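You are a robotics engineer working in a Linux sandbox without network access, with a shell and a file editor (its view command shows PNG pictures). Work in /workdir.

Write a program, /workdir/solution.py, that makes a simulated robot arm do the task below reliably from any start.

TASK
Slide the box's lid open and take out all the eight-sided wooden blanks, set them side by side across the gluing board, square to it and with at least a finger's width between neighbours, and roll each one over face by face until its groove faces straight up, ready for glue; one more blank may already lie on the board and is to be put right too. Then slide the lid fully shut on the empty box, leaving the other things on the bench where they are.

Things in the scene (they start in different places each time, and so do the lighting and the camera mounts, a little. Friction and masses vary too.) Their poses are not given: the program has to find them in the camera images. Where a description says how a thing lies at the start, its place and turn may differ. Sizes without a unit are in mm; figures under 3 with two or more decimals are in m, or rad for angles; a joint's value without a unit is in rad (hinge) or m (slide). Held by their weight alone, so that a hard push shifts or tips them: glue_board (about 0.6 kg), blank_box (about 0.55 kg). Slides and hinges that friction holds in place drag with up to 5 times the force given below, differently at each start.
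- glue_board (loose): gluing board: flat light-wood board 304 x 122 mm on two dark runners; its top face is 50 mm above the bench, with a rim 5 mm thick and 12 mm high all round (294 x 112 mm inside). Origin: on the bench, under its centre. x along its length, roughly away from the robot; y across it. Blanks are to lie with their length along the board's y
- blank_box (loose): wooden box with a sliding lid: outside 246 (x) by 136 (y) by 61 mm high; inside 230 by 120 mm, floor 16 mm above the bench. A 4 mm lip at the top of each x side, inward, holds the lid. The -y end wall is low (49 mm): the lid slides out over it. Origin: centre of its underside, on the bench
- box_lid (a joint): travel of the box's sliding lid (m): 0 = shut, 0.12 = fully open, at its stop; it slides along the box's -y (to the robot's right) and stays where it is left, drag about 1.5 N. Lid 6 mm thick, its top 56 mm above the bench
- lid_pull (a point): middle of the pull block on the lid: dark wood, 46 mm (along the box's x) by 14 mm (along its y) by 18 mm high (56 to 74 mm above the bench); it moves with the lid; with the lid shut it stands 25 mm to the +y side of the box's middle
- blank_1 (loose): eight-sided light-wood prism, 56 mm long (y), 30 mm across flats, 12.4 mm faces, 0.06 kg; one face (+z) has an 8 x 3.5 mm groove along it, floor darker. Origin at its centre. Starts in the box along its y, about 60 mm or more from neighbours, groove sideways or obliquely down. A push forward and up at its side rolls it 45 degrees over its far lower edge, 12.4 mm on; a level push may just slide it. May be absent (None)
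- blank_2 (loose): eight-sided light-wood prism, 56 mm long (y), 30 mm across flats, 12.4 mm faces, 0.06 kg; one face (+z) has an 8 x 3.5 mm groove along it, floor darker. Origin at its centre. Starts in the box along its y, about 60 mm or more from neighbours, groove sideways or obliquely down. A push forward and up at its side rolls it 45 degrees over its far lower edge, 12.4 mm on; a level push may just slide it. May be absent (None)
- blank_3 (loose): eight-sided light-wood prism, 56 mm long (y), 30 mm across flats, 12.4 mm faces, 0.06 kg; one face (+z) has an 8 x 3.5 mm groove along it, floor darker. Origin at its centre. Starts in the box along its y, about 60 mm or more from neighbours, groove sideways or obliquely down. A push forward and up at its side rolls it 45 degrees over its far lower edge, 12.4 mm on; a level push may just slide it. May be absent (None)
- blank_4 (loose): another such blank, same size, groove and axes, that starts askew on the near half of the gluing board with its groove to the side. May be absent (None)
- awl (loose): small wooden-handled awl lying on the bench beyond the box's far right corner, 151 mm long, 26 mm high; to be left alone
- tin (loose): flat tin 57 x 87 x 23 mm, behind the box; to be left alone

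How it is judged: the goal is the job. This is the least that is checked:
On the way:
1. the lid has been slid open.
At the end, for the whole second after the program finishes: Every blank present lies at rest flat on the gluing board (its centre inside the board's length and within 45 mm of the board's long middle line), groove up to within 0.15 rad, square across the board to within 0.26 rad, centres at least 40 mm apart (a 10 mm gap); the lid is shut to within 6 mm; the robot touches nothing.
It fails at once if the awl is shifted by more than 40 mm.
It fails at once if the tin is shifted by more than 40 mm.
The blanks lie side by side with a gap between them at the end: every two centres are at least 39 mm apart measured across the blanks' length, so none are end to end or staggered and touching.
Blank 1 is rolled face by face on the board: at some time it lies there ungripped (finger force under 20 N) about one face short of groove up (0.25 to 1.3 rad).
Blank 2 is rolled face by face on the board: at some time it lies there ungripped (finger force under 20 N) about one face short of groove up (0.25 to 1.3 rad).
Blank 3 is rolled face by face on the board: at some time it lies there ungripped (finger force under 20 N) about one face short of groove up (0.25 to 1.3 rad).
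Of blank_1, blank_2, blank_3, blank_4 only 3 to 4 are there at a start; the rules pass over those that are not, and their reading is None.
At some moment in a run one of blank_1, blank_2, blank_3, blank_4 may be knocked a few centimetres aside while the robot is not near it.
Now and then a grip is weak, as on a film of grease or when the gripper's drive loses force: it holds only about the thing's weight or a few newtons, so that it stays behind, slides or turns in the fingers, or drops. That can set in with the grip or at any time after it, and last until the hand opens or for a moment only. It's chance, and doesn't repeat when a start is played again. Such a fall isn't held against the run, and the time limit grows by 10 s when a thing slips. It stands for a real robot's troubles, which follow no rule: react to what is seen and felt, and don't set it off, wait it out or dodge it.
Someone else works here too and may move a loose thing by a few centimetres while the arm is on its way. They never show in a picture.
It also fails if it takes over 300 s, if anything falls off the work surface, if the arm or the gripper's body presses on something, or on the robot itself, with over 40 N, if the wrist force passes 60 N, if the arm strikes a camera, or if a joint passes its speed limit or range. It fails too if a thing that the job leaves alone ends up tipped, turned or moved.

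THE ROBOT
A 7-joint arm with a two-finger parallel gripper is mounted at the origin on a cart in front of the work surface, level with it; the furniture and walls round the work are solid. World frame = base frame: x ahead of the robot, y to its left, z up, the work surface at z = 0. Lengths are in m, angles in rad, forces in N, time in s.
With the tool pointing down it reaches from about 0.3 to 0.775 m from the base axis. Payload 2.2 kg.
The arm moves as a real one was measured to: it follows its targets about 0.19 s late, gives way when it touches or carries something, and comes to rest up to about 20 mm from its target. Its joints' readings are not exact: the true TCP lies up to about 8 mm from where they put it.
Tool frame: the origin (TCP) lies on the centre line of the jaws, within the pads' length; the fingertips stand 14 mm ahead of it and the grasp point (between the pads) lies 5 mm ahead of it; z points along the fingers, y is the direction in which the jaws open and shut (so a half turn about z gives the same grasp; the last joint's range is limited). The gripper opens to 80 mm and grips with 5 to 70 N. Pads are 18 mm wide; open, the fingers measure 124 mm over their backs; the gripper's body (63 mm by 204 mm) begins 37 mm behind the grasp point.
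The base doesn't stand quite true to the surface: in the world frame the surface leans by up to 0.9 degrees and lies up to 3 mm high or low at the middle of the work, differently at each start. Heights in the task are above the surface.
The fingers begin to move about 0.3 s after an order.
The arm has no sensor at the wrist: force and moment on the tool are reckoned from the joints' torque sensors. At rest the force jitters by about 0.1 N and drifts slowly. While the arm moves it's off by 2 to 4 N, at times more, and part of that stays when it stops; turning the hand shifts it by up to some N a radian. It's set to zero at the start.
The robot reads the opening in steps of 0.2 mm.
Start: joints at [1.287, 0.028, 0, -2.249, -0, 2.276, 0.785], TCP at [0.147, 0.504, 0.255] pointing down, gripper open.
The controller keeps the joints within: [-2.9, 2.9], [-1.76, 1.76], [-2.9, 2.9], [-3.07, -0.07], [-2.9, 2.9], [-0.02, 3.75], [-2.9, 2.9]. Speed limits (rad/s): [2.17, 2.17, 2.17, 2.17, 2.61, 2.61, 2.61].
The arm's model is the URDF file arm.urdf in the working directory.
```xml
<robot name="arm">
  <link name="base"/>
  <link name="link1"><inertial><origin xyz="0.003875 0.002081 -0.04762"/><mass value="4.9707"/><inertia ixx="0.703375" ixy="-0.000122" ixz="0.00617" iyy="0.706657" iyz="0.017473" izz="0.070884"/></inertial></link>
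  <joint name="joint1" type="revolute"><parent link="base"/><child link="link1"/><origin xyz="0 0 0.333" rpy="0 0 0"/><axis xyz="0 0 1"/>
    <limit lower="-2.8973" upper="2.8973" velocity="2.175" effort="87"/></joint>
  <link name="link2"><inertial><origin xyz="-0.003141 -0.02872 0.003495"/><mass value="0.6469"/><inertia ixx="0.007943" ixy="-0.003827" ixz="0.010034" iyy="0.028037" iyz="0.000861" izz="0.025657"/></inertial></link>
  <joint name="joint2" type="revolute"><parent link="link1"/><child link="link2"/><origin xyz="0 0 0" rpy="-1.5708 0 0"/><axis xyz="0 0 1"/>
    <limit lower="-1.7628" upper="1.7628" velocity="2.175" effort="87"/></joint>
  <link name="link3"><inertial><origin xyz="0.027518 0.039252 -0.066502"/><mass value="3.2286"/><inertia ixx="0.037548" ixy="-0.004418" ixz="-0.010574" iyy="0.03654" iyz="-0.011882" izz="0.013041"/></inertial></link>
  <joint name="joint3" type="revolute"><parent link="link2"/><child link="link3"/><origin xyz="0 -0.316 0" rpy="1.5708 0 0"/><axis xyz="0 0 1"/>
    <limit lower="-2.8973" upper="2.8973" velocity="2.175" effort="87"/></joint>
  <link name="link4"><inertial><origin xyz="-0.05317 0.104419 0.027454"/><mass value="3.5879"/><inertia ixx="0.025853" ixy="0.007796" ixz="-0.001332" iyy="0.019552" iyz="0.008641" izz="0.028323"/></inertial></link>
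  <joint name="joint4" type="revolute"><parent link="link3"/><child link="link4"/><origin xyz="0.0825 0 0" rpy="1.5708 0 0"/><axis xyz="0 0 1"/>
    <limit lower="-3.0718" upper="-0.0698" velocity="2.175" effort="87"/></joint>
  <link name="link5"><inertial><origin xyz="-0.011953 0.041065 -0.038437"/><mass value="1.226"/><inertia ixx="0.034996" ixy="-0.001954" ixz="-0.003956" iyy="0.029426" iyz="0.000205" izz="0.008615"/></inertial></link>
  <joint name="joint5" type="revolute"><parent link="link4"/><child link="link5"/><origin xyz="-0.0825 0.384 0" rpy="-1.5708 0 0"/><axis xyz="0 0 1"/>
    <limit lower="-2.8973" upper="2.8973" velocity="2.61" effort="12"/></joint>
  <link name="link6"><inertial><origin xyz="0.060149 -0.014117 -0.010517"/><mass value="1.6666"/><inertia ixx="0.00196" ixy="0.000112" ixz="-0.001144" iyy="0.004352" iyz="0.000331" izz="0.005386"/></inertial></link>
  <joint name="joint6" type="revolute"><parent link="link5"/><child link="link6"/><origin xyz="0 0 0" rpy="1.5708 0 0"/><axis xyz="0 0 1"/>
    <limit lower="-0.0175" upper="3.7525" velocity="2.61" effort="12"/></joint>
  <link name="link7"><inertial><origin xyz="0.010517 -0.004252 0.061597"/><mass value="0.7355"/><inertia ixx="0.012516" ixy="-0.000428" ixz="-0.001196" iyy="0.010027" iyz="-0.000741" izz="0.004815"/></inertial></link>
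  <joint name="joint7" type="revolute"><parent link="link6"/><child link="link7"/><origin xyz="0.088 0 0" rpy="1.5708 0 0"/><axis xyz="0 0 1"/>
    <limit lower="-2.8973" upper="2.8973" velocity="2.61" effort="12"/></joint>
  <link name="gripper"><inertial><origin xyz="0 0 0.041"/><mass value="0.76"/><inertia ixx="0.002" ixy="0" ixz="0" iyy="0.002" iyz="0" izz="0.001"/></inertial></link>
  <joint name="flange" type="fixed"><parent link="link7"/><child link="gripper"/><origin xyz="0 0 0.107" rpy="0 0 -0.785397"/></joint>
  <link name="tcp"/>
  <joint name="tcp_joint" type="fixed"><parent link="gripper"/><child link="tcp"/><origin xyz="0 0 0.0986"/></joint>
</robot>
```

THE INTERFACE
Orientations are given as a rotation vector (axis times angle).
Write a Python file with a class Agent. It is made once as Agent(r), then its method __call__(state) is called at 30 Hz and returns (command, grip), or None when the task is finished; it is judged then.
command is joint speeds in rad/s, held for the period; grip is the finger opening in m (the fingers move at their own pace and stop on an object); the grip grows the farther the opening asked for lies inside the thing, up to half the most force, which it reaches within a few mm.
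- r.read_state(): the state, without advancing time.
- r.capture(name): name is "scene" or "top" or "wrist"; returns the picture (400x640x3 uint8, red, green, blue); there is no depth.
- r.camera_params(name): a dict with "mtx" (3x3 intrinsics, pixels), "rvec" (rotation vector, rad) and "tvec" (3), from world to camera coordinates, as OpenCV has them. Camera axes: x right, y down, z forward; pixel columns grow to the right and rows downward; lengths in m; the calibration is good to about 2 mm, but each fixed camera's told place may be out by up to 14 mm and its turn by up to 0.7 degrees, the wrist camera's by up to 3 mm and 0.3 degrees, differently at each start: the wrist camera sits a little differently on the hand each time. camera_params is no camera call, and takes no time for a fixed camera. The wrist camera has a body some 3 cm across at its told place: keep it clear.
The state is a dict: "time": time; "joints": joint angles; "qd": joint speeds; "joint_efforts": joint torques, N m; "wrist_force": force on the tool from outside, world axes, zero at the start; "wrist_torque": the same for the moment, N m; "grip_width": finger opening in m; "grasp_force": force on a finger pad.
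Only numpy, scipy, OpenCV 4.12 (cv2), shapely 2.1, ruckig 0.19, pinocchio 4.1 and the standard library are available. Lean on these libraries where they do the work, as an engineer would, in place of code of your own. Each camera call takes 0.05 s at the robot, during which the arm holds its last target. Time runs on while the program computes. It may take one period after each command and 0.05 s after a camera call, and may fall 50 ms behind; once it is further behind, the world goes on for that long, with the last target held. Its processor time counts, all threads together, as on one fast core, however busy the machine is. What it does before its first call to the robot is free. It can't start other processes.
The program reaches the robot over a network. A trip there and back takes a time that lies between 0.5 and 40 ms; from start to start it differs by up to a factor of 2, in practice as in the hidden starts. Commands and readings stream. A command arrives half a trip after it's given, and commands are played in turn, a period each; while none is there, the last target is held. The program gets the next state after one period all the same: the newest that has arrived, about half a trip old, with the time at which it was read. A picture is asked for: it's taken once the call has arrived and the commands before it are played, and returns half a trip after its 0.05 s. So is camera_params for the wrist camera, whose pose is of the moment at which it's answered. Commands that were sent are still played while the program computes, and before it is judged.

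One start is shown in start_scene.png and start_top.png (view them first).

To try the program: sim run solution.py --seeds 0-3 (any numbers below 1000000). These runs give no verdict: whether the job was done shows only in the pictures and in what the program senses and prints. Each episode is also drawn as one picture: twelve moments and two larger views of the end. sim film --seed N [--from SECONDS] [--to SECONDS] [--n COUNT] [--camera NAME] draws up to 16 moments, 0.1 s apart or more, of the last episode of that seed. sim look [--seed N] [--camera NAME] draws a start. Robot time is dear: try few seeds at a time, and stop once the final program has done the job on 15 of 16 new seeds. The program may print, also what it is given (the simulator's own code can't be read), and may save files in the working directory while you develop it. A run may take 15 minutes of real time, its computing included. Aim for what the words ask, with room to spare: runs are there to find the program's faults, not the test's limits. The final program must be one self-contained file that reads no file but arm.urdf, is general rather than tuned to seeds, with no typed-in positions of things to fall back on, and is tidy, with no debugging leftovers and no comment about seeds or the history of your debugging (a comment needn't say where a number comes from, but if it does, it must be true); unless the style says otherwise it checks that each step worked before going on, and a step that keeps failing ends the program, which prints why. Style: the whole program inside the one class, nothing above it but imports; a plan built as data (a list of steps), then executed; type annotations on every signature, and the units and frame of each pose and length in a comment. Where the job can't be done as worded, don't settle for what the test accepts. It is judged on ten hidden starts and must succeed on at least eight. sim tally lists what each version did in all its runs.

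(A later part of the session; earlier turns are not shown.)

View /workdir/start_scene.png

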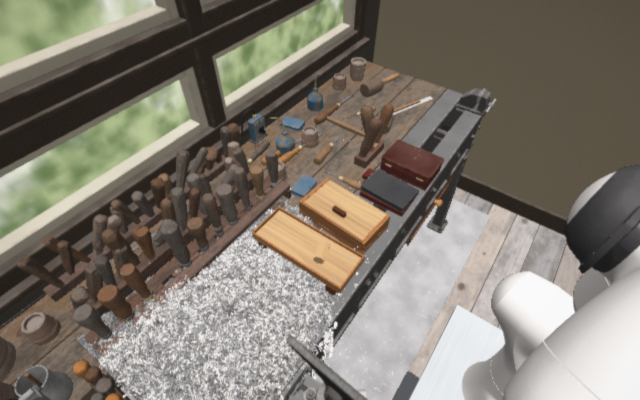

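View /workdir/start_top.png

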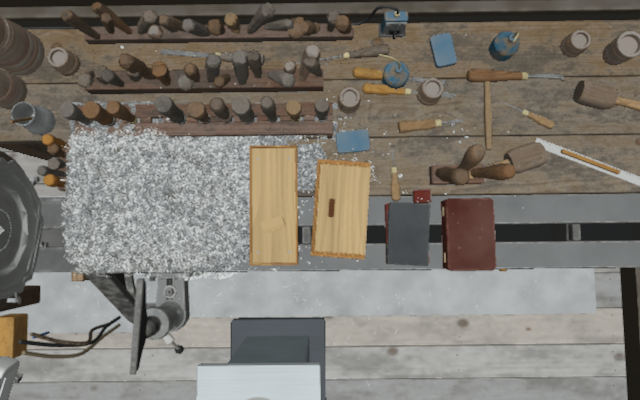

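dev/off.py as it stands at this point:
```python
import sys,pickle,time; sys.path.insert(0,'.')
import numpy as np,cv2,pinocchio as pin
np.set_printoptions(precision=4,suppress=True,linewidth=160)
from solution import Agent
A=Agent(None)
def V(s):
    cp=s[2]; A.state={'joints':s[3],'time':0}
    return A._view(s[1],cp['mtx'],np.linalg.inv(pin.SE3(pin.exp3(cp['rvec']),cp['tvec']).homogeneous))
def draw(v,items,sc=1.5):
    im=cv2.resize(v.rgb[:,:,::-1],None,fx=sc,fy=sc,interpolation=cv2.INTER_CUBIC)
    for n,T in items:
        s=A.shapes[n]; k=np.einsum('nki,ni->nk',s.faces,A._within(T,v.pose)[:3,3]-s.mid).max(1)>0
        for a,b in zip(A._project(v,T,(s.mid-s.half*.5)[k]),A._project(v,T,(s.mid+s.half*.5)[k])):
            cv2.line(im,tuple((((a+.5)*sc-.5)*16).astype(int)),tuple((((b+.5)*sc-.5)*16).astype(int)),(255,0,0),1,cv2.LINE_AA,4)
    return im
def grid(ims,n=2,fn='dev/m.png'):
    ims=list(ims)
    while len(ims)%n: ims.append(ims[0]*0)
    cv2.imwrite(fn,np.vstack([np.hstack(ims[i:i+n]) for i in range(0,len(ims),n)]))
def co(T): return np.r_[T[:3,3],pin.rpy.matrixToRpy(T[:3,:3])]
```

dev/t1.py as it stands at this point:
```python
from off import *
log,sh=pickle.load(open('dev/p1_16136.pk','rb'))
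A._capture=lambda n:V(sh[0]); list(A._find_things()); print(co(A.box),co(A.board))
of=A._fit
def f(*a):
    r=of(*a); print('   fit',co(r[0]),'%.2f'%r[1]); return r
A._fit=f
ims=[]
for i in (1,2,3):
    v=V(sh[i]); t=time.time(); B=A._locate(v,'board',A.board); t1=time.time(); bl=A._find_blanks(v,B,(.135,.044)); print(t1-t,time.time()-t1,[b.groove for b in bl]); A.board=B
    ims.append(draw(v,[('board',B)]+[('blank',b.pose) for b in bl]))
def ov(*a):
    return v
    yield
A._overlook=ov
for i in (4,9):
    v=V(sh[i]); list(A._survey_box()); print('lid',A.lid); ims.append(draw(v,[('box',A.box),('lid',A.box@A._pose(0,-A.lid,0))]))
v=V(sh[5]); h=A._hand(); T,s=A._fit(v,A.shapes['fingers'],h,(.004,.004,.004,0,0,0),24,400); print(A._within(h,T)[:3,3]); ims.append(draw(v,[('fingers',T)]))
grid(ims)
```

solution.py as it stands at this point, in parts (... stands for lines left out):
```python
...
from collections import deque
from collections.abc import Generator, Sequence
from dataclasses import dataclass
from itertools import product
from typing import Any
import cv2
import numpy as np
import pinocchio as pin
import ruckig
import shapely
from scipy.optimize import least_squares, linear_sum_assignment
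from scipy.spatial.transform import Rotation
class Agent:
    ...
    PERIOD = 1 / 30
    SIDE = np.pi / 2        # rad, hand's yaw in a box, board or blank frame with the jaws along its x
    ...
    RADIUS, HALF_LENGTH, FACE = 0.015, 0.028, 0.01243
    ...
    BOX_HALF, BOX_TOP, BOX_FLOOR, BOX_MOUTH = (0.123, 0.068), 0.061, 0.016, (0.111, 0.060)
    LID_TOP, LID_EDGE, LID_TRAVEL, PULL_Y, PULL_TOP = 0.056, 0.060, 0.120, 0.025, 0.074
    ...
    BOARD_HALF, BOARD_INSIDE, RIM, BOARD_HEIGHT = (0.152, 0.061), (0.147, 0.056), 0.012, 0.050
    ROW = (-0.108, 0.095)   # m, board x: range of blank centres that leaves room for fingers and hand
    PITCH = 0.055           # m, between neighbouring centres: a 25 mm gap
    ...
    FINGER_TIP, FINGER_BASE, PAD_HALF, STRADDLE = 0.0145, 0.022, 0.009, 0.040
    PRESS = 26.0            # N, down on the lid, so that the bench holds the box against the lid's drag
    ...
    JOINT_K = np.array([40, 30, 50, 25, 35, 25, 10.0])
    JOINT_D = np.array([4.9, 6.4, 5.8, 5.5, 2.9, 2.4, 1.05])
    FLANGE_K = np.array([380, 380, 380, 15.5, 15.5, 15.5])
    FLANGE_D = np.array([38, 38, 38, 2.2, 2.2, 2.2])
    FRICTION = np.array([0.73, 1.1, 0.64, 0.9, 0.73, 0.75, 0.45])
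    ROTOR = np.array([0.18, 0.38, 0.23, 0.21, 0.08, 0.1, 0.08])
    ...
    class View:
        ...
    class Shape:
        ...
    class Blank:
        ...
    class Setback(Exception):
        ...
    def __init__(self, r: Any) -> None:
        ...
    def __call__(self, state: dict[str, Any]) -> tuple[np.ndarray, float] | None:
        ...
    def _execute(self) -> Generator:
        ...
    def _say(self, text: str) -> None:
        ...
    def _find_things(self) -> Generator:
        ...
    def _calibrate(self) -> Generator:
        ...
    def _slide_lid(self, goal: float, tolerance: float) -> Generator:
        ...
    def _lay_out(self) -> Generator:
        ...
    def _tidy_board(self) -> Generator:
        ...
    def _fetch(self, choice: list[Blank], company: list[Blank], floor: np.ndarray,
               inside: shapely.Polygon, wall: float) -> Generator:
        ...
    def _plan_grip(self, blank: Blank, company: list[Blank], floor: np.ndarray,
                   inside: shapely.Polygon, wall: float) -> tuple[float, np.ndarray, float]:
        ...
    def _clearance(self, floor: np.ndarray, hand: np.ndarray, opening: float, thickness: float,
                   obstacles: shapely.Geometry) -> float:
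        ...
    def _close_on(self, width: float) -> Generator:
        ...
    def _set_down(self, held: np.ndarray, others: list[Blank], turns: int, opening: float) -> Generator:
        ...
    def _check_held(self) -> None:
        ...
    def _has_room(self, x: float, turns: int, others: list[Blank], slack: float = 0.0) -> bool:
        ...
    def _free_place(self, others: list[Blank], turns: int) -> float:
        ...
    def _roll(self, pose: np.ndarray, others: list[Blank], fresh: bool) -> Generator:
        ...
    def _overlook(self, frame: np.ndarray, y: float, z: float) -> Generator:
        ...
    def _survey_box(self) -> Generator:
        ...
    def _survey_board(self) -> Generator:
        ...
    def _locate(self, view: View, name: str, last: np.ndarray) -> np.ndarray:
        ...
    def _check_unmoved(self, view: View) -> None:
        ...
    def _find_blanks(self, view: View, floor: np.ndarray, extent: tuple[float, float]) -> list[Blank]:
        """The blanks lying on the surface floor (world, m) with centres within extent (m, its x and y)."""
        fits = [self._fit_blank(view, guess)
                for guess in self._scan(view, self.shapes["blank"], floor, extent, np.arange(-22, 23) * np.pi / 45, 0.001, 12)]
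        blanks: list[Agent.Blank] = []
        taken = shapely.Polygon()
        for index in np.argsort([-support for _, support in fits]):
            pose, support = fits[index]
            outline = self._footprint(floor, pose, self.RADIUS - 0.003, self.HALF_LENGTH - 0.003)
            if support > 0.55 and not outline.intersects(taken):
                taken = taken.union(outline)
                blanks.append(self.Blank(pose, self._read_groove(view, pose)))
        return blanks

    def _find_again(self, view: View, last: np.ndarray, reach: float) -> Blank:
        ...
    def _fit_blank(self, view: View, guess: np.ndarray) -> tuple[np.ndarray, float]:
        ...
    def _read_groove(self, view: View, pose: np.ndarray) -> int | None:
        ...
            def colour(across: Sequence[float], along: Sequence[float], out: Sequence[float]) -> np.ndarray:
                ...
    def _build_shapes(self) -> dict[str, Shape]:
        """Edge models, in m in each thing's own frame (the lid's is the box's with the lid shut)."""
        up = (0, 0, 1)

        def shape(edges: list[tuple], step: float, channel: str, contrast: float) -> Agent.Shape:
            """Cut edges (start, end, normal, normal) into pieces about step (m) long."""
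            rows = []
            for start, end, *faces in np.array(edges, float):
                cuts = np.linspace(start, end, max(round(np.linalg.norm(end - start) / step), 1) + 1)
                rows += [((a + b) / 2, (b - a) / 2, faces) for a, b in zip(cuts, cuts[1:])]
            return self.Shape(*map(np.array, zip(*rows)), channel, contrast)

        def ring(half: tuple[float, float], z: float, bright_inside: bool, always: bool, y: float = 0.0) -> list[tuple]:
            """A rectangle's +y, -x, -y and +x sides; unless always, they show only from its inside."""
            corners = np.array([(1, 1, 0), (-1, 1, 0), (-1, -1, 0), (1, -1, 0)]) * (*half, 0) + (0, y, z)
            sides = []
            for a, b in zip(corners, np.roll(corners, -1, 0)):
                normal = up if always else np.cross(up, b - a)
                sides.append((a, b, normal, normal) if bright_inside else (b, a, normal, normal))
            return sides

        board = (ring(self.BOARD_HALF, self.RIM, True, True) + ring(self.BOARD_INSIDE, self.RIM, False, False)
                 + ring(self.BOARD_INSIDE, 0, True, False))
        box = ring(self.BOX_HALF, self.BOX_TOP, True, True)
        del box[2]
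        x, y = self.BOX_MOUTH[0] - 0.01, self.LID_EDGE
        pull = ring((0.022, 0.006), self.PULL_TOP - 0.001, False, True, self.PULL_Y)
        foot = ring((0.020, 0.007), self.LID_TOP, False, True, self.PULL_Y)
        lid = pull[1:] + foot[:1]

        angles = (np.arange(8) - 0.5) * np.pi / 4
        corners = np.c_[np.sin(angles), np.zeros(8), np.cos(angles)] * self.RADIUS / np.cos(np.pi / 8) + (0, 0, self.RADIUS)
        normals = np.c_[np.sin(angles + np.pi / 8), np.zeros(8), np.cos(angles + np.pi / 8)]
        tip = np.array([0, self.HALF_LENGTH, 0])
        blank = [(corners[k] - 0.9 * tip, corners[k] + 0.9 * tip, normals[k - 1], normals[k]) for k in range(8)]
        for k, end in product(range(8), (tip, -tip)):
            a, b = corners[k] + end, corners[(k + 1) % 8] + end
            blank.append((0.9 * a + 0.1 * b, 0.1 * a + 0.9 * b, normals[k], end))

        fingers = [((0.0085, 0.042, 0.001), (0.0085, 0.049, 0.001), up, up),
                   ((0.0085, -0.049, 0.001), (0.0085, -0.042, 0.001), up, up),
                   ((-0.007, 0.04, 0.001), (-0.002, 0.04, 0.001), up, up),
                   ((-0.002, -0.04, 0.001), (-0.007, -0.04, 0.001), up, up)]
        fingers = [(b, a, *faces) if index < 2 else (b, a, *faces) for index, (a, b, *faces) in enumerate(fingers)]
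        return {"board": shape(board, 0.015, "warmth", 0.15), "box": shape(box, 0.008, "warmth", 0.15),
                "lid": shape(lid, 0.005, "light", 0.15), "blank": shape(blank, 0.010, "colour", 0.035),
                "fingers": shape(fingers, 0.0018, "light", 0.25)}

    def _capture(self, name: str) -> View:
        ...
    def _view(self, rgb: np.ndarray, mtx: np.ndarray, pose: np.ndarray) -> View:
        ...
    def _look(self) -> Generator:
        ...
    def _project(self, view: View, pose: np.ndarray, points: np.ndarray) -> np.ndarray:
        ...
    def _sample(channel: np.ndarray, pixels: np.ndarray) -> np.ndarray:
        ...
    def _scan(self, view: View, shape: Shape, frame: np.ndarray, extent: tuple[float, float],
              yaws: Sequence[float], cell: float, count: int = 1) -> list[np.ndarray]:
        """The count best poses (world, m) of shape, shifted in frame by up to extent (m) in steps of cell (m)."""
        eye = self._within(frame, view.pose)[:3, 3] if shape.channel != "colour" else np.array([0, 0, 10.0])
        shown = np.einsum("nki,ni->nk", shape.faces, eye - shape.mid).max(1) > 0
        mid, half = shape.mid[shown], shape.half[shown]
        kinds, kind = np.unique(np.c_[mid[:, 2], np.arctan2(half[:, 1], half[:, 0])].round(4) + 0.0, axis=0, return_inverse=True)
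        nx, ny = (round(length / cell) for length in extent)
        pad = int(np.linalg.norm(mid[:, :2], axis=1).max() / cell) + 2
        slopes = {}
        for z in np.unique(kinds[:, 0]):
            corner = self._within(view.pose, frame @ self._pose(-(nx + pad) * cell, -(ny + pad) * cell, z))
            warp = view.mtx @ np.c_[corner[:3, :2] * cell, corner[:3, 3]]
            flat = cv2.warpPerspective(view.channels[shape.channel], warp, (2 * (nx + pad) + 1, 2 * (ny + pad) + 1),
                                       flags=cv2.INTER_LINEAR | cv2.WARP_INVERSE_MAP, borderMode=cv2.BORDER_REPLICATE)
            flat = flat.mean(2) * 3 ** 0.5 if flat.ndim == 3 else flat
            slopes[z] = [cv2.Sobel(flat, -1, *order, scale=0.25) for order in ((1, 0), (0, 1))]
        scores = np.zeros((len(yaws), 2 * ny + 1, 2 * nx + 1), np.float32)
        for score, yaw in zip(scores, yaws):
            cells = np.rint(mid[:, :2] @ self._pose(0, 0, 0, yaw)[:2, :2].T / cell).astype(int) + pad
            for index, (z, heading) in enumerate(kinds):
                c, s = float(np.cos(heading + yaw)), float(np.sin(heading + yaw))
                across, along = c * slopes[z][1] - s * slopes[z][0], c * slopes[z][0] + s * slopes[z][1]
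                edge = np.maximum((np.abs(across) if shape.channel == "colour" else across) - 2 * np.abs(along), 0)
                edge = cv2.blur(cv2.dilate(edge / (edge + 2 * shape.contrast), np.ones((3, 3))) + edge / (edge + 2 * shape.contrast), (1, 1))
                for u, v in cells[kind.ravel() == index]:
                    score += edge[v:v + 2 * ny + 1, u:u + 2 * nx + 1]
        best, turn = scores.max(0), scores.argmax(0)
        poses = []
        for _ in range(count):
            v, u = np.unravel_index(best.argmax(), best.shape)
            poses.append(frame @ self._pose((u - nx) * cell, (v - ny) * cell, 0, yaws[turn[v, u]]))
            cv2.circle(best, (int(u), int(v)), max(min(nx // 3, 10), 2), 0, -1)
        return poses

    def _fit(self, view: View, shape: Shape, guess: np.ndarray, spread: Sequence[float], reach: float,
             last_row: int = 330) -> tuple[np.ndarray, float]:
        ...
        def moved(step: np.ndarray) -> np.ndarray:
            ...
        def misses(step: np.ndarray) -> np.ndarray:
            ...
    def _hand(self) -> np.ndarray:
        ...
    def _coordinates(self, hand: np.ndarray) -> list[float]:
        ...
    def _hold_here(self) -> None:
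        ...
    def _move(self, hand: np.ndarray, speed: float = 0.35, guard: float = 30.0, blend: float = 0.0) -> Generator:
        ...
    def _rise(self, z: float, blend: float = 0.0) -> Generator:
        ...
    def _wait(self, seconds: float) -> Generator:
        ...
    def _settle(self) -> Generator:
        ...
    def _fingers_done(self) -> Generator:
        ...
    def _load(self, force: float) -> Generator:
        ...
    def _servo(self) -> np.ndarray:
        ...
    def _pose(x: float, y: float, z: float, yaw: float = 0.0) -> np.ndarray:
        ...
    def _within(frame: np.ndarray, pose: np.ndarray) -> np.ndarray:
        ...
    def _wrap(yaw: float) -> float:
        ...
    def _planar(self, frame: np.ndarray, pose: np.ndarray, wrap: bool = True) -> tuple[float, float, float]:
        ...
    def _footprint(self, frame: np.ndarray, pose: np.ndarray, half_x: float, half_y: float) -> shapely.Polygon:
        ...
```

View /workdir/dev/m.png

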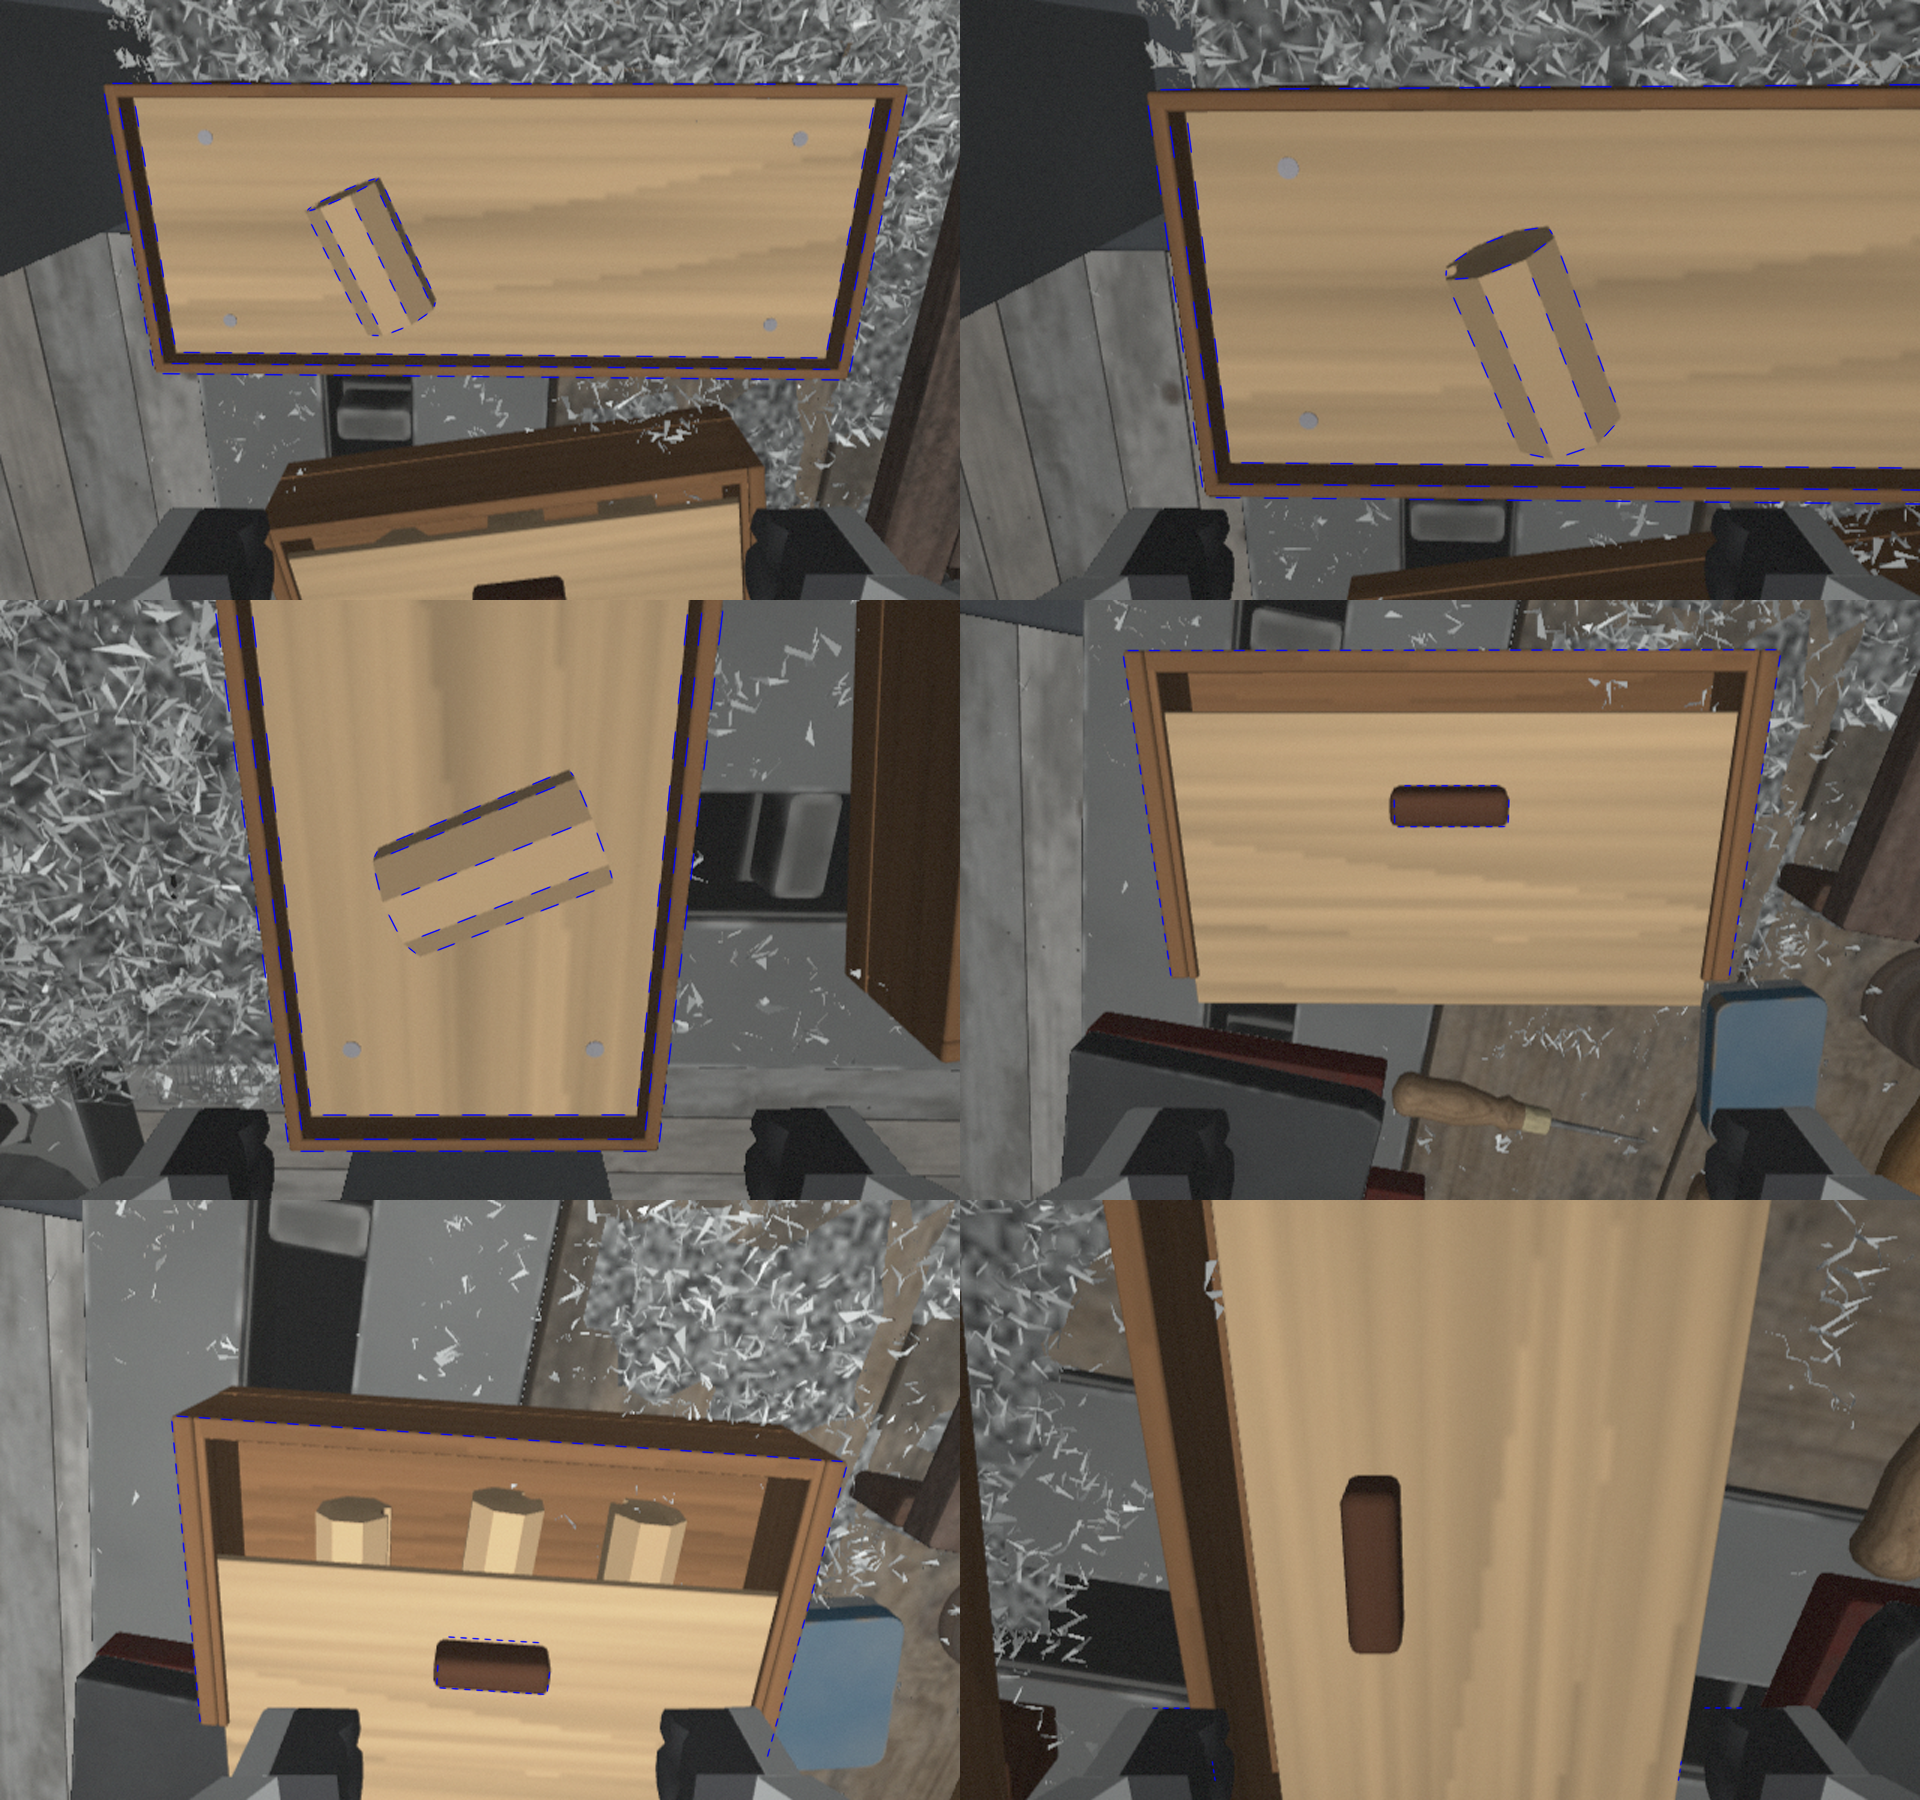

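```bash
cd /workdir; cat > dev/t2.py <<'E'
from off import *
log,sh=pickle.load(open('dev/p1_16136.pk','rb'))
A._capture=lambda n:V(sh[0]); list(A._find_things())
for i in (4,9):
    v=V(sh[i]); B=A.box=A._locate(v,'box',A.box)
    ys=np.arange(-.1,.08,.0002)
    for x,z in ((.06,.056),(0,.056),(0,.072),(.06,.061)):
        p=A._sample(v.channels['light'],A._project(v,B,np.c_[ys*0+x,ys,ys*0+z])[None])[0,:,0]; d=p[4:]-p[:-4]
        k=[j for j in range(3,len(d)-3) if abs(d[j])>.07 and abs(d[j])==abs(d[j-3:j+4]).max()]
        print(i,x,z,[(round(ys[j+2]*1e3,1),round(float(d[j]),2)) for j in k])
E
python dev/t2.py | sed 's/np.float64//g'
```

```text
4 0.06 0.056 [((-97.2), 0.08), ((-83.2), 0.11), ((45.0), -0.22), ((49.8), -0.09), ((53.2), 0.11), ((56.2), -0.14), ((71.0), 0.1), ((72.6), -0.12), ((74.2), 0.07), ((78.0), 0.22)]
4 0 0.056 [((-83.2), 0.1), ((-0.2), -0.34), ((14.0), -0.09), ((16.4), 0.44), ((45.2), -0.21), ((60.0), -0.07), ((68.6), 0.08), ((73.8), 0.16), ((75.6), -0.16), ((78.6), 0.14)]
4 0 0.072 [((-74.6), 0.1), ((3.4), -0.36), ((16.8), -0.1), ((19.2), 0.46), ((46.0), -0.22), ((60.0), -0.08), ((61.2), 0.07), ((68.2), 0.08), ((73.2), 0.17), ((74.8), -0.16), ((77.4), 0.15), ((78.6), -0.15)]
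4 0.06 0.061 [((-94.4), 0.09), ((-92.8), -0.08), ((-80.6), 0.11), ((45.4), -0.22), ((51.2), 0.13), ((56.6), -0.16), ((70.4), 0.2), ((75.8), -0.08), ((78.2), 0.23)]
9 0.06 0.056 [((9.0), -0.21), ((11.0), 0.24), ((36.6), -0.26), ((47.0), 0.09), ((48.6), -0.09), ((66.8), -0.21)]
9 0 0.056 [((-44.4), -0.31), ((-21.4), 0.4), ((9.2), -0.23), ((11.4), 0.25), ((37.6), -0.3), ((47.0), 0.11), ((66.6), -0.21), ((77.2), -0.07)]
9 0 0.072 [((-33.0), -0.32), ((-19.6), -0.08), ((-11.2), 0.46), ((17.2), -0.24), ((19.2), 0.27), ((43.6), -0.29), ((52.6), 0.14), ((54.6), -0.07), ((70.8), -0.23)]
9 0.06 0.061 [((11.6), -0.21), ((13.6), 0.24), ((38.4), -0.28), ((68.0), -0.2)]
```

```bash
cd /workdir; python - <<'E'
s=open('solution.py').read()
def rep(a,b):
    global s
    assert s.count(a)==1,a
    s=s.replace(a,b)
rep('''        x, y = self.BOX_MOUTH[0] - 0.01, self.LID_EDGE
        pull = ring((0.022, 0.006), self.PULL_TOP - 0.001, False, True, self.PULL_Y)
        foot = ring((0.020, 0.007), self.LID_TOP, False, True, self.PULL_Y)
        lid = pull[1:] + foot[:1]
''','''        lid = ring((0.023, 0.007), self.PULL_TOP - 0.002, False, True, self.PULL_Y)[1:]
        lid.append(((0.06, self.LID_EDGE, self.LID_TOP), (-0.06, self.LID_EDGE, self.LID_TOP), up, up))
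''')
a=s.index('        fingers = [((0.0085'); b=s.index('        return {"board"')
s=s[:a]+'''        fingers = [((0.0085, 0.049, 0.001), (0.0085, 0.042, 0.001), up, up),        # outlines of the pads, fully open
                   ((0.0085, -0.042, 0.001), (0.0085, -0.049, 0.001), up, up),
                   ((-0.002, 0.04, 0.001), (-0.007, 0.04, 0.001), up, up),
                   ((-0.007, -0.04, 0.001), (-0.002, -0.04, 0.001), up, up)]
'''+s[b:]
rep('''                edge = cv2.blur(cv2.dilate(edge / (edge + 2 * shape.contrast), np.ones((3, 3))) + edge / (edge + 2 * shape.contrast), (1, 1))
''','''                edge /= edge + 2 * shape.contrast
                edge += cv2.dilate(edge, np.ones((3, 3)))
''')
rep("if support > 0.55 and not","if support > 0.66 and not")
open('solution.py','w').write(s)
E
cat > dev/wrap.txt <<'E'

import pickle, time, os
np.set_printoptions(precision=4,suppress=True,linewidth=160)
_A=Agent
def _co(T): return np.r_[T[:3,3],pin.rpy.matrixToRpy(T[:3,:3])]
class Agent(_A):
    def __init__(s,r):
        super().__init__(r); s.log=[]; s.shots=[]; s.tag=None; s.ev=[]
    def _note(s,*a): s.ev.append('%.1f '%s.state['time']+' '.join(map(str,a)))
    def _say(s,t): super()._say(t); s._note('SAY',t)
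    def __call__(s,st):
        if s.tag is None: s.tag=int(abs(s.robot.camera_params('top')['tvec'][0])*1e6); print('tag',s.tag)
        try: out=super().__call__(st)
        except Exception:
            import traceback; print(traceback.format_exc()); out=None
        s.log.append(dict(st,ref=np.array(s.path.current_position),hand=s._coordinates(s._hand()),opening=s.opening,press=s.press,trim=s.trim.copy()))
        if out is None or st['time']>290:
            pickle.dump((s.log,s.shots,s.ev),open(f'dev/r_{s.tag}.pk','wb'))
            print('fix',s.camera_fix*1e3,'lid %.1f'%(s.lid*1e3),'final',[(np.round(np.array(s._planar(s.board,b.pose))*[1e3,1e3,1],2).tolist(),b.groove) for b in s.on_board]); return None
        return out
    def _capture(s,n):
        v=super()._capture(n); s.shots.append([n,v.rgb,v.mtx,v.pose,s.state,[]]); return v
    def _fit(s,view,shape,*a):
        r=super()._fit(view,shape,*a); n=[k for k in s.shapes if s.shapes[k] is shape][0]
        s.shots[-1][5].append((n,*r))
        if n not in('blank',): s._note('#%d'%(len(s.shots)-1),n,_co(r[0]),'%.2f'%r[1])
        return r
    def _read_groove(s,view,pose):
        g=super()._read_groove(view,pose); su=[x[2] for x in s.shots[-1][5] if x[1] is pose]
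        s._note('#%d'%(len(s.shots)-1),'  blank(board)',_co(s._within(s.board,pose))[[0,1,2,5]],'groove',g,np.round(su,2),'hand',s._within(pose,s._hand())[:3,3]*1e3); return g
    def _load(s,f):
        yield from super()._load(f); s._note('load',f,s._within(s.box,s._hand())[:3,3]*1e3,s.state['wrist_force'])
E
cat > dev/run.sh <<'E'
cd /workdir; cat solution.py dev/wrap.txt > dev/dbg.py; sim run dev/dbg.py --seeds $1
E
cat > dev/ev.py <<'E'
from off import *
log,sh,ev=pickle.load(open(f'dev/r_{sys.argv[1]}.pk','rb'))
if len(sys.argv)==2: print('\n'.join(ev))
else:
    ims=[]
    for i in map(int,sys.argv[2:]):
        s=sh[i]; v=A._view(s[1],s[2],s[3]); im=draw(v,[(n,T) for n,T,su in s[5] if su>.6 or n!='blank' or su==max(x[2] for x in s[5])],1 if len(sys.argv)>8 else 1.5); cv2.putText(im,str(i),(5,20),0,.7,(0,255,255),2); ims.append(im)
    grid(ims,3 if len(sys.argv)>8 else 2)
E
time bash dev/run.sh 3
```

```text
seed 3: ran (141.31 s, 8.93 s of it while the program computed)
  peaks (forces smoothed over 0.04 s; joint_speed as a share of its limit): {'wrist_N': 30.72, 'joint_speed': 0.61}; upsets: ['blank_4 knocked at 43.9 s']
  printed:
    tag 161369
    [  0.0 s] done: find the box and the board
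    [  5.1 s] done: calibrate the wrist camera
    [  9.0 s] slide the lid open: the hand met something in its way
    [ 20.3 s] done: slide the lid open
    [ 32.9 s] lay out and roll the blanks: the blank is not where it was
    [ 42.5 s] lay out and roll the blanks: the blank is not where it was
    [ 52.2 s] lay out and roll the blanks: the blank is not where it was
    [ 61.7 s] lay out and roll the blanks: the blank is not where it was
    [ 69.4 s] lay out and roll the blanks: the hand met something in its way
    [ 73.3 s] lay out and roll the blanks: the lid was not made out
    [ 78.6 s] lay out and roll the blanks: the blank is not where it was
    [ 86.1 s] lay out and roll the blanks: the blank is not where it was
    [ 93.8 s] lay out and roll the blanks: the blank is not where it was
    [101.2 s] lay out and roll the blanks: the blank is not where it was
    [108.8 s] lay out and roll the blanks: the blank is not where it was
    [116.3 s] lay out and roll the blanks: the blank is not where it was
    [123.7 s] lay out and roll the blanks: the blank is not where it was
    [131.1 s] lay out and roll the blanks: the blank is not where it was
    [139.4 s] lay out and roll the blanks: the lid was not made out
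    [139.4 s] giving up, could not lay out and roll the blanks: the lid was not made out
    fix [ 1.6929  1.0409 -0.9731] lid -6.3 final []
seed 3 drawn, picture: /workdir/pics/film_4_3.png
1 run

real	5m17.847s
user	0m0.055s
sys	0m0.019s
```

```bash
cd /workdir; python dev/ev.py 161369 | head -90; python dev/ev.py 161369 1 2 3 4 5 6 7 8 9 10 11 12
```

View /workdir/dev/m.png

```text
0.0 SAY done: find the box and the board
3.3 #1 box [ 0.5731 -0.196   0.0002 -0.0148 -0.0001  0.1864] 1.00
3.3 #1 lid [ 0.575  -0.2107  0.0004 -0.0148 -0.0001  0.1864] 1.00
5.1 #2 fingers [ 0.57   -0.1752  0.1038  0.0019  0.0138  1.7579] 0.93
5.1 SAY done: calibrate the wrist camera
6.8 #3 box [ 0.5718 -0.1935 -0.0009 -0.0154 -0.0019  0.1847] 0.86
6.8 #3 lid [ 0.574  -0.2095 -0.0007 -0.0154 -0.0019  0.1847] 1.00
8.1 #4 lid [ 0.5743 -0.2066 -0.0007 -0.0154 -0.0019  0.1832] 1.00
9.0 SAY slide the lid open: the hand met something in its way
11.3 #5 box [ 0.5722 -0.193  -0.0009 -0.0156 -0.0041  0.1826] 0.88
11.3 #5 lid [ 0.5746 -0.2098 -0.0007 -0.0156 -0.0041  0.1826] 0.97
12.8 #6 lid [ 0.5747 -0.2069 -0.0007 -0.0156 -0.0041  0.1814] 1.00
14.5 load 26.0 [-0.1146 29.4491 56.1466] [-3.9833  1.5405 26.2261]
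18.2 load 0.0 [ -0.6125 -71.7228  55.8358] [-1.178   0.3796  1.2251]
20.3 #7 box [ 0.5731 -0.1952 -0.0009 -0.0151 -0.0032  0.1832] 1.00
20.3 #7 lid [ 0.5933 -0.3083  0.0008 -0.0151 -0.0032  0.1832] 1.00
20.3 SAY done: slide the lid open
21.8 #8 board [ 0.5579  0.0008  0.0505 -0.0067 -0.0202  0.0185] 1.00
21.8 #8   blank(board) [-0.0514 -0.0062 -0.      0.3933] groove None [0.97] hand [ 57.5094   5.3413 189.4765]
23.8 #9   blank(board) [-0.0527 -0.0032 -0.0003  0.3963] groove -2 [1.] hand [-0.7681 -3.4718 42.2017]
25.1 #10   blank(board) [-0.0531 -0.0027 -0.0005  0.3963] groove -2 [1.] hand [ 0.9411 -1.1972  9.0003]
25.1 #10   blank(board) [-0.0531 -0.0027 -0.0005  0.3963] groove -2 [1.] hand [ 0.9411 -1.1972  9.0003]
29.1 #11   blank(board) [ 0.0699  0.0007 -0.0005 -0.0004] groove -2 [1.] hand [ 0.0547 -1.1448  8.8925]
31.1 #12   blank(board) [ 0.0826  0.0004 -0.0008 -0.0095] groove -1 [1.] hand [-0.1246  0.1823  5.9817]
32.9 SAY lay out and roll the blanks: the blank is not where it was
35.1 #14 board [ 0.558   0.0008  0.0507 -0.0082 -0.0223  0.0193] 1.00
35.1 #14   blank(board) [ 0.0982 -0.001  -0.0002 -0.0127] groove 0 [0.92] hand [-99.2458  29.4611 189.4786]
37.0 #15   blank(board) [ 0.0971 -0.     -0.0007 -0.0092] groove 0 [0.94] hand [ 0.8898 -0.6651 42.1318]
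38.3 #16   blank(board) [ 0.097   0.0005 -0.0009 -0.0077] groove 0 [0.9] hand [ 0.8656 -0.6792  8.4264]
38.3 #16   blank(board) [ 0.097   0.0005 -0.0009 -0.0077] groove 0 [0.9] hand [ 0.8656 -0.6792  8.4264]
42.5 SAY lay out and roll the blanks: the blank is not where it was
44.7 #18 board [ 0.5578  0.0012  0.0506 -0.007  -0.0207  0.0137] 1.00
44.7 #18   blank(board) [-0.1055  0.0248 -0.0002 -0.0285] groove 0 [0.92] hand [104.6722   7.8796 189.8081]
46.6 #19   blank(board) [-0.1054  0.0291  0.0001 -0.0238] groove 0 [0.95] hand [-0.7467 -4.3623 41.6444]
48.0 #20   blank(board) [-0.1022  0.0329  0.0007  0.1476] groove None [0.8] hand [-3.093  -3.5531  8.4964]
48.0 #20   blank(board) [-0.1022  0.0329  0.0007  0.1476] groove None [0.8] hand [-3.093  -3.5531  8.4964]
52.2 SAY lay out and roll the blanks: the blank is not where it was
54.5 #22 board [ 0.5579  0.0015  0.0506 -0.0068 -0.0208  0.0138] 1.00
54.5 #22   blank(board) [ 0.071  -0.0015  0.0001 -0.0049] groove 0 [0.95] hand [-71.8981  30.9211 189.6503]
56.2 #23   blank(board) [ 0.0701 -0.0002 -0.0005 -0.0016] groove 0 [0.94] hand [ 0.8041 -0.9463 42.3449]
57.5 #24   blank(board) [ 0.07    0.0002 -0.0007 -0.0002] groove 0 [0.9] hand [ 0.9034 -0.4138  8.6091]
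57.5 #24   blank(board) [ 0.07    0.0002 -0.0007 -0.0002] groove 0 [0.9] hand [ 0.9034 -0.4138  8.6091]
61.7 SAY lay out and roll the blanks: the blank is not where it was
63.8 #26 board [ 0.5578  0.0012  0.0506 -0.0071 -0.0207  0.0144] 1.00
63.8 #26   blank(board) [-0.0938 -0.0032 -0.     -0.0075] groove 0 [0.89] hand [ 93.2706  34.0036 189.6817]
65.7 #27   blank(board) [-0.0942  0.0008 -0.0002 -0.0034] groove 0 [0.95] hand [-0.3807 -4.0632 42.1369]
67.1 #28   blank(board) [-0.0946  0.001  -0.0004 -0.0035] groove 0 [0.9] hand [0.8657 0.1108 9.0816]
67.1 #28   blank(board) [-0.0946  0.001  -0.0004 -0.0035] groove 0 [0.9] hand [0.8657 0.1108 9.0816]
69.4 SAY lay out and roll the blanks: the hand met something in its way
71.5 #29 board [ 0.5578  0.0013  0.0506 -0.0068 -0.0211  0.0136] 0.84
73.3 #30 box [ 0.5729 -0.1958 -0.0008 -0.0151 -0.0032  0.1822] 0.98
73.3 #30 lid [ 0.5946 -0.3083  0.0009 -0.0151 -0.0032  0.1822] 0.46
73.3 SAY lay out and roll the blanks: the lid was not made out
74.9 #31 board [ 0.5579  0.0019  0.0507 -0.0077 -0.0203  0.0145] 0.84
76.8 #32 box [ 0.5725 -0.1939 -0.0009 -0.0155 -0.0062  0.1804] 0.88
76.8 #32 lid [ 0.5944 -0.3085  0.0009 -0.0155 -0.0062  0.1804] 0.62
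76.8 #32   blank(board) [ 0.0701 -0.1824 -0.0357  0.1319] groove None [0.97] hand [-59.3911  -5.98   216.9367]
76.8 #32   blank(board) [-0.05   -0.2101 -0.0354  0.153 ] groove None [0.97] hand [ 63.4051   4.3747 218.2032]
76.8 #32   blank(board) [ 0.0105 -0.1916 -0.0357  0.0861] groove None [0.97] hand [  1.0702  -4.7065 217.7011]
78.6 SAY lay out and roll the blanks: the blank is not where it was
80.8 #34 board [ 0.5577  0.0012  0.0506 -0.008  -0.0228  0.0151] 1.00
82.7 #35 box [ 0.5732 -0.1961 -0.0008 -0.015  -0.0084  0.1799] 1.00
82.7 #35 lid [ 0.5933 -0.309   0.0009 -0.015  -0.0084  0.1799] 1.00
82.7 #35   blank(board) [ 0.0868 -0.1696 -0.0372  1.3521] groove None [0.97] hand [-39.6139  68.5451 217.9564]
82.7 #35   blank(board) [-0.0311 -0.1894 -0.0368  0.0479] groove 0 [0.97] hand [ 42.2389  -6.0026 219.0626]
82.7 #35   blank(board) [-0.06   -0.2113 -0.0354  0.0502] groove None [0.89] hand [ 72.1326  14.2963 218.1807]
82.7 #35   blank(board) [ 0.0926 -0.2114 -0.035   1.1495] groove 2 [0.86] hand [-16.8156  81.4926 215.9151]
84.5 #36   blank(board) [-0.0295 -0.185  -0.0362  0.0558] groove 0 [0.94] hand [-2.1393 12.1604 56.3796]
86.1 SAY lay out and roll the blanks: the blank is not where it was
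88.3 #38 board [ 0.5579  0.0011  0.0506 -0.0063 -0.021   0.0139] 1.00
90.5 #39 box [ 0.5734 -0.195  -0.0009 -0.0153 -0.0088  0.1815] 1.00
90.5 #39 lid [ 0.5937 -0.3081  0.0009 -0.0153 -0.0088  0.1815] 1.00
90.5 #39   blank(board) [ 0.0872 -0.1685 -0.0366  1.3547] groove None [0.97] hand [-44.803   68.2764 217.6224]
90.5 #39   blank(board) [-0.0307 -0.1886 -0.0367  0.0497] groove 0 [0.95] hand [ 41.0663 -11.0402 219.0348]
90.5 #39   blank(board) [-0.0595 -0.2106 -0.0354  0.0527] groove None [0.89] hand [ 70.9706   9.2419 218.164 ]
90.5 #39   blank(board) [ 0.093  -0.2102 -0.0343  1.1515] groove 2 [0.86] hand [-21.9047  80.1405 215.6285]
92.3 #40   blank(board) [-0.0293 -0.1851 -0.036   0.0578] groove 0 [0.94] hand [-2.0352 12.5639 56.2333]
93.8 SAY lay out and roll the blanks: the blank is not where it was
96.0 #42 board [ 0.5578  0.0011  0.0506 -0.0055 -0.0212  0.0138] 1.00
98.0 #43 box [ 0.5731 -0.1934 -0.0009 -0.0153 -0.0108  0.1806] 0.92
98.0 #43 lid [ 0.5939 -0.308   0.0008 -0.0153 -0.0108  0.1806] 1.00
98.0 #43   blank(board) [ 0.0872 -0.1685 -0.0366  1.354 ] groove None [0.97] hand [-43.6566  67.8403 218.0258]
98.0 #43   blank(board) [-0.0307 -0.1887 -0.0365  0.0504] groove 0 [0.97] hand [ 41.7641 -10.0321 218.9772]
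98.0 #43   blank(board) [-0.0594 -0.2106 -0.0351  0.0531] groove None [0.89] hand [ 71.666   10.2601 218.0588]
98.0 #43   blank(board) [ 0.0931 -0.2103 -0.0344  1.1523] groove 2 [0.86] hand [-20.5754  80.0985 216.1171]
99.7 #44   blank(board) [-0.0292 -0.1851 -0.0359  0.0579] groove 0 [0.94] hand [-2.0942 12.5109 56.2968]
101.2 SAY lay out and roll the blanks: the blank is not where it was
103.4 #46 board [ 0.5578  0.0012  0.0506 -0.0054 -0.0214  0.0139] 1.00
105.5 #47 box [ 0.5731 -0.1931 -0.0009 -0.0151 -0.0129  0.1806] 0.91
105.5 #47 lid [ 0.5941 -0.3079  0.0008 -0.0151 -0.0129  0.1806] 1.00
```

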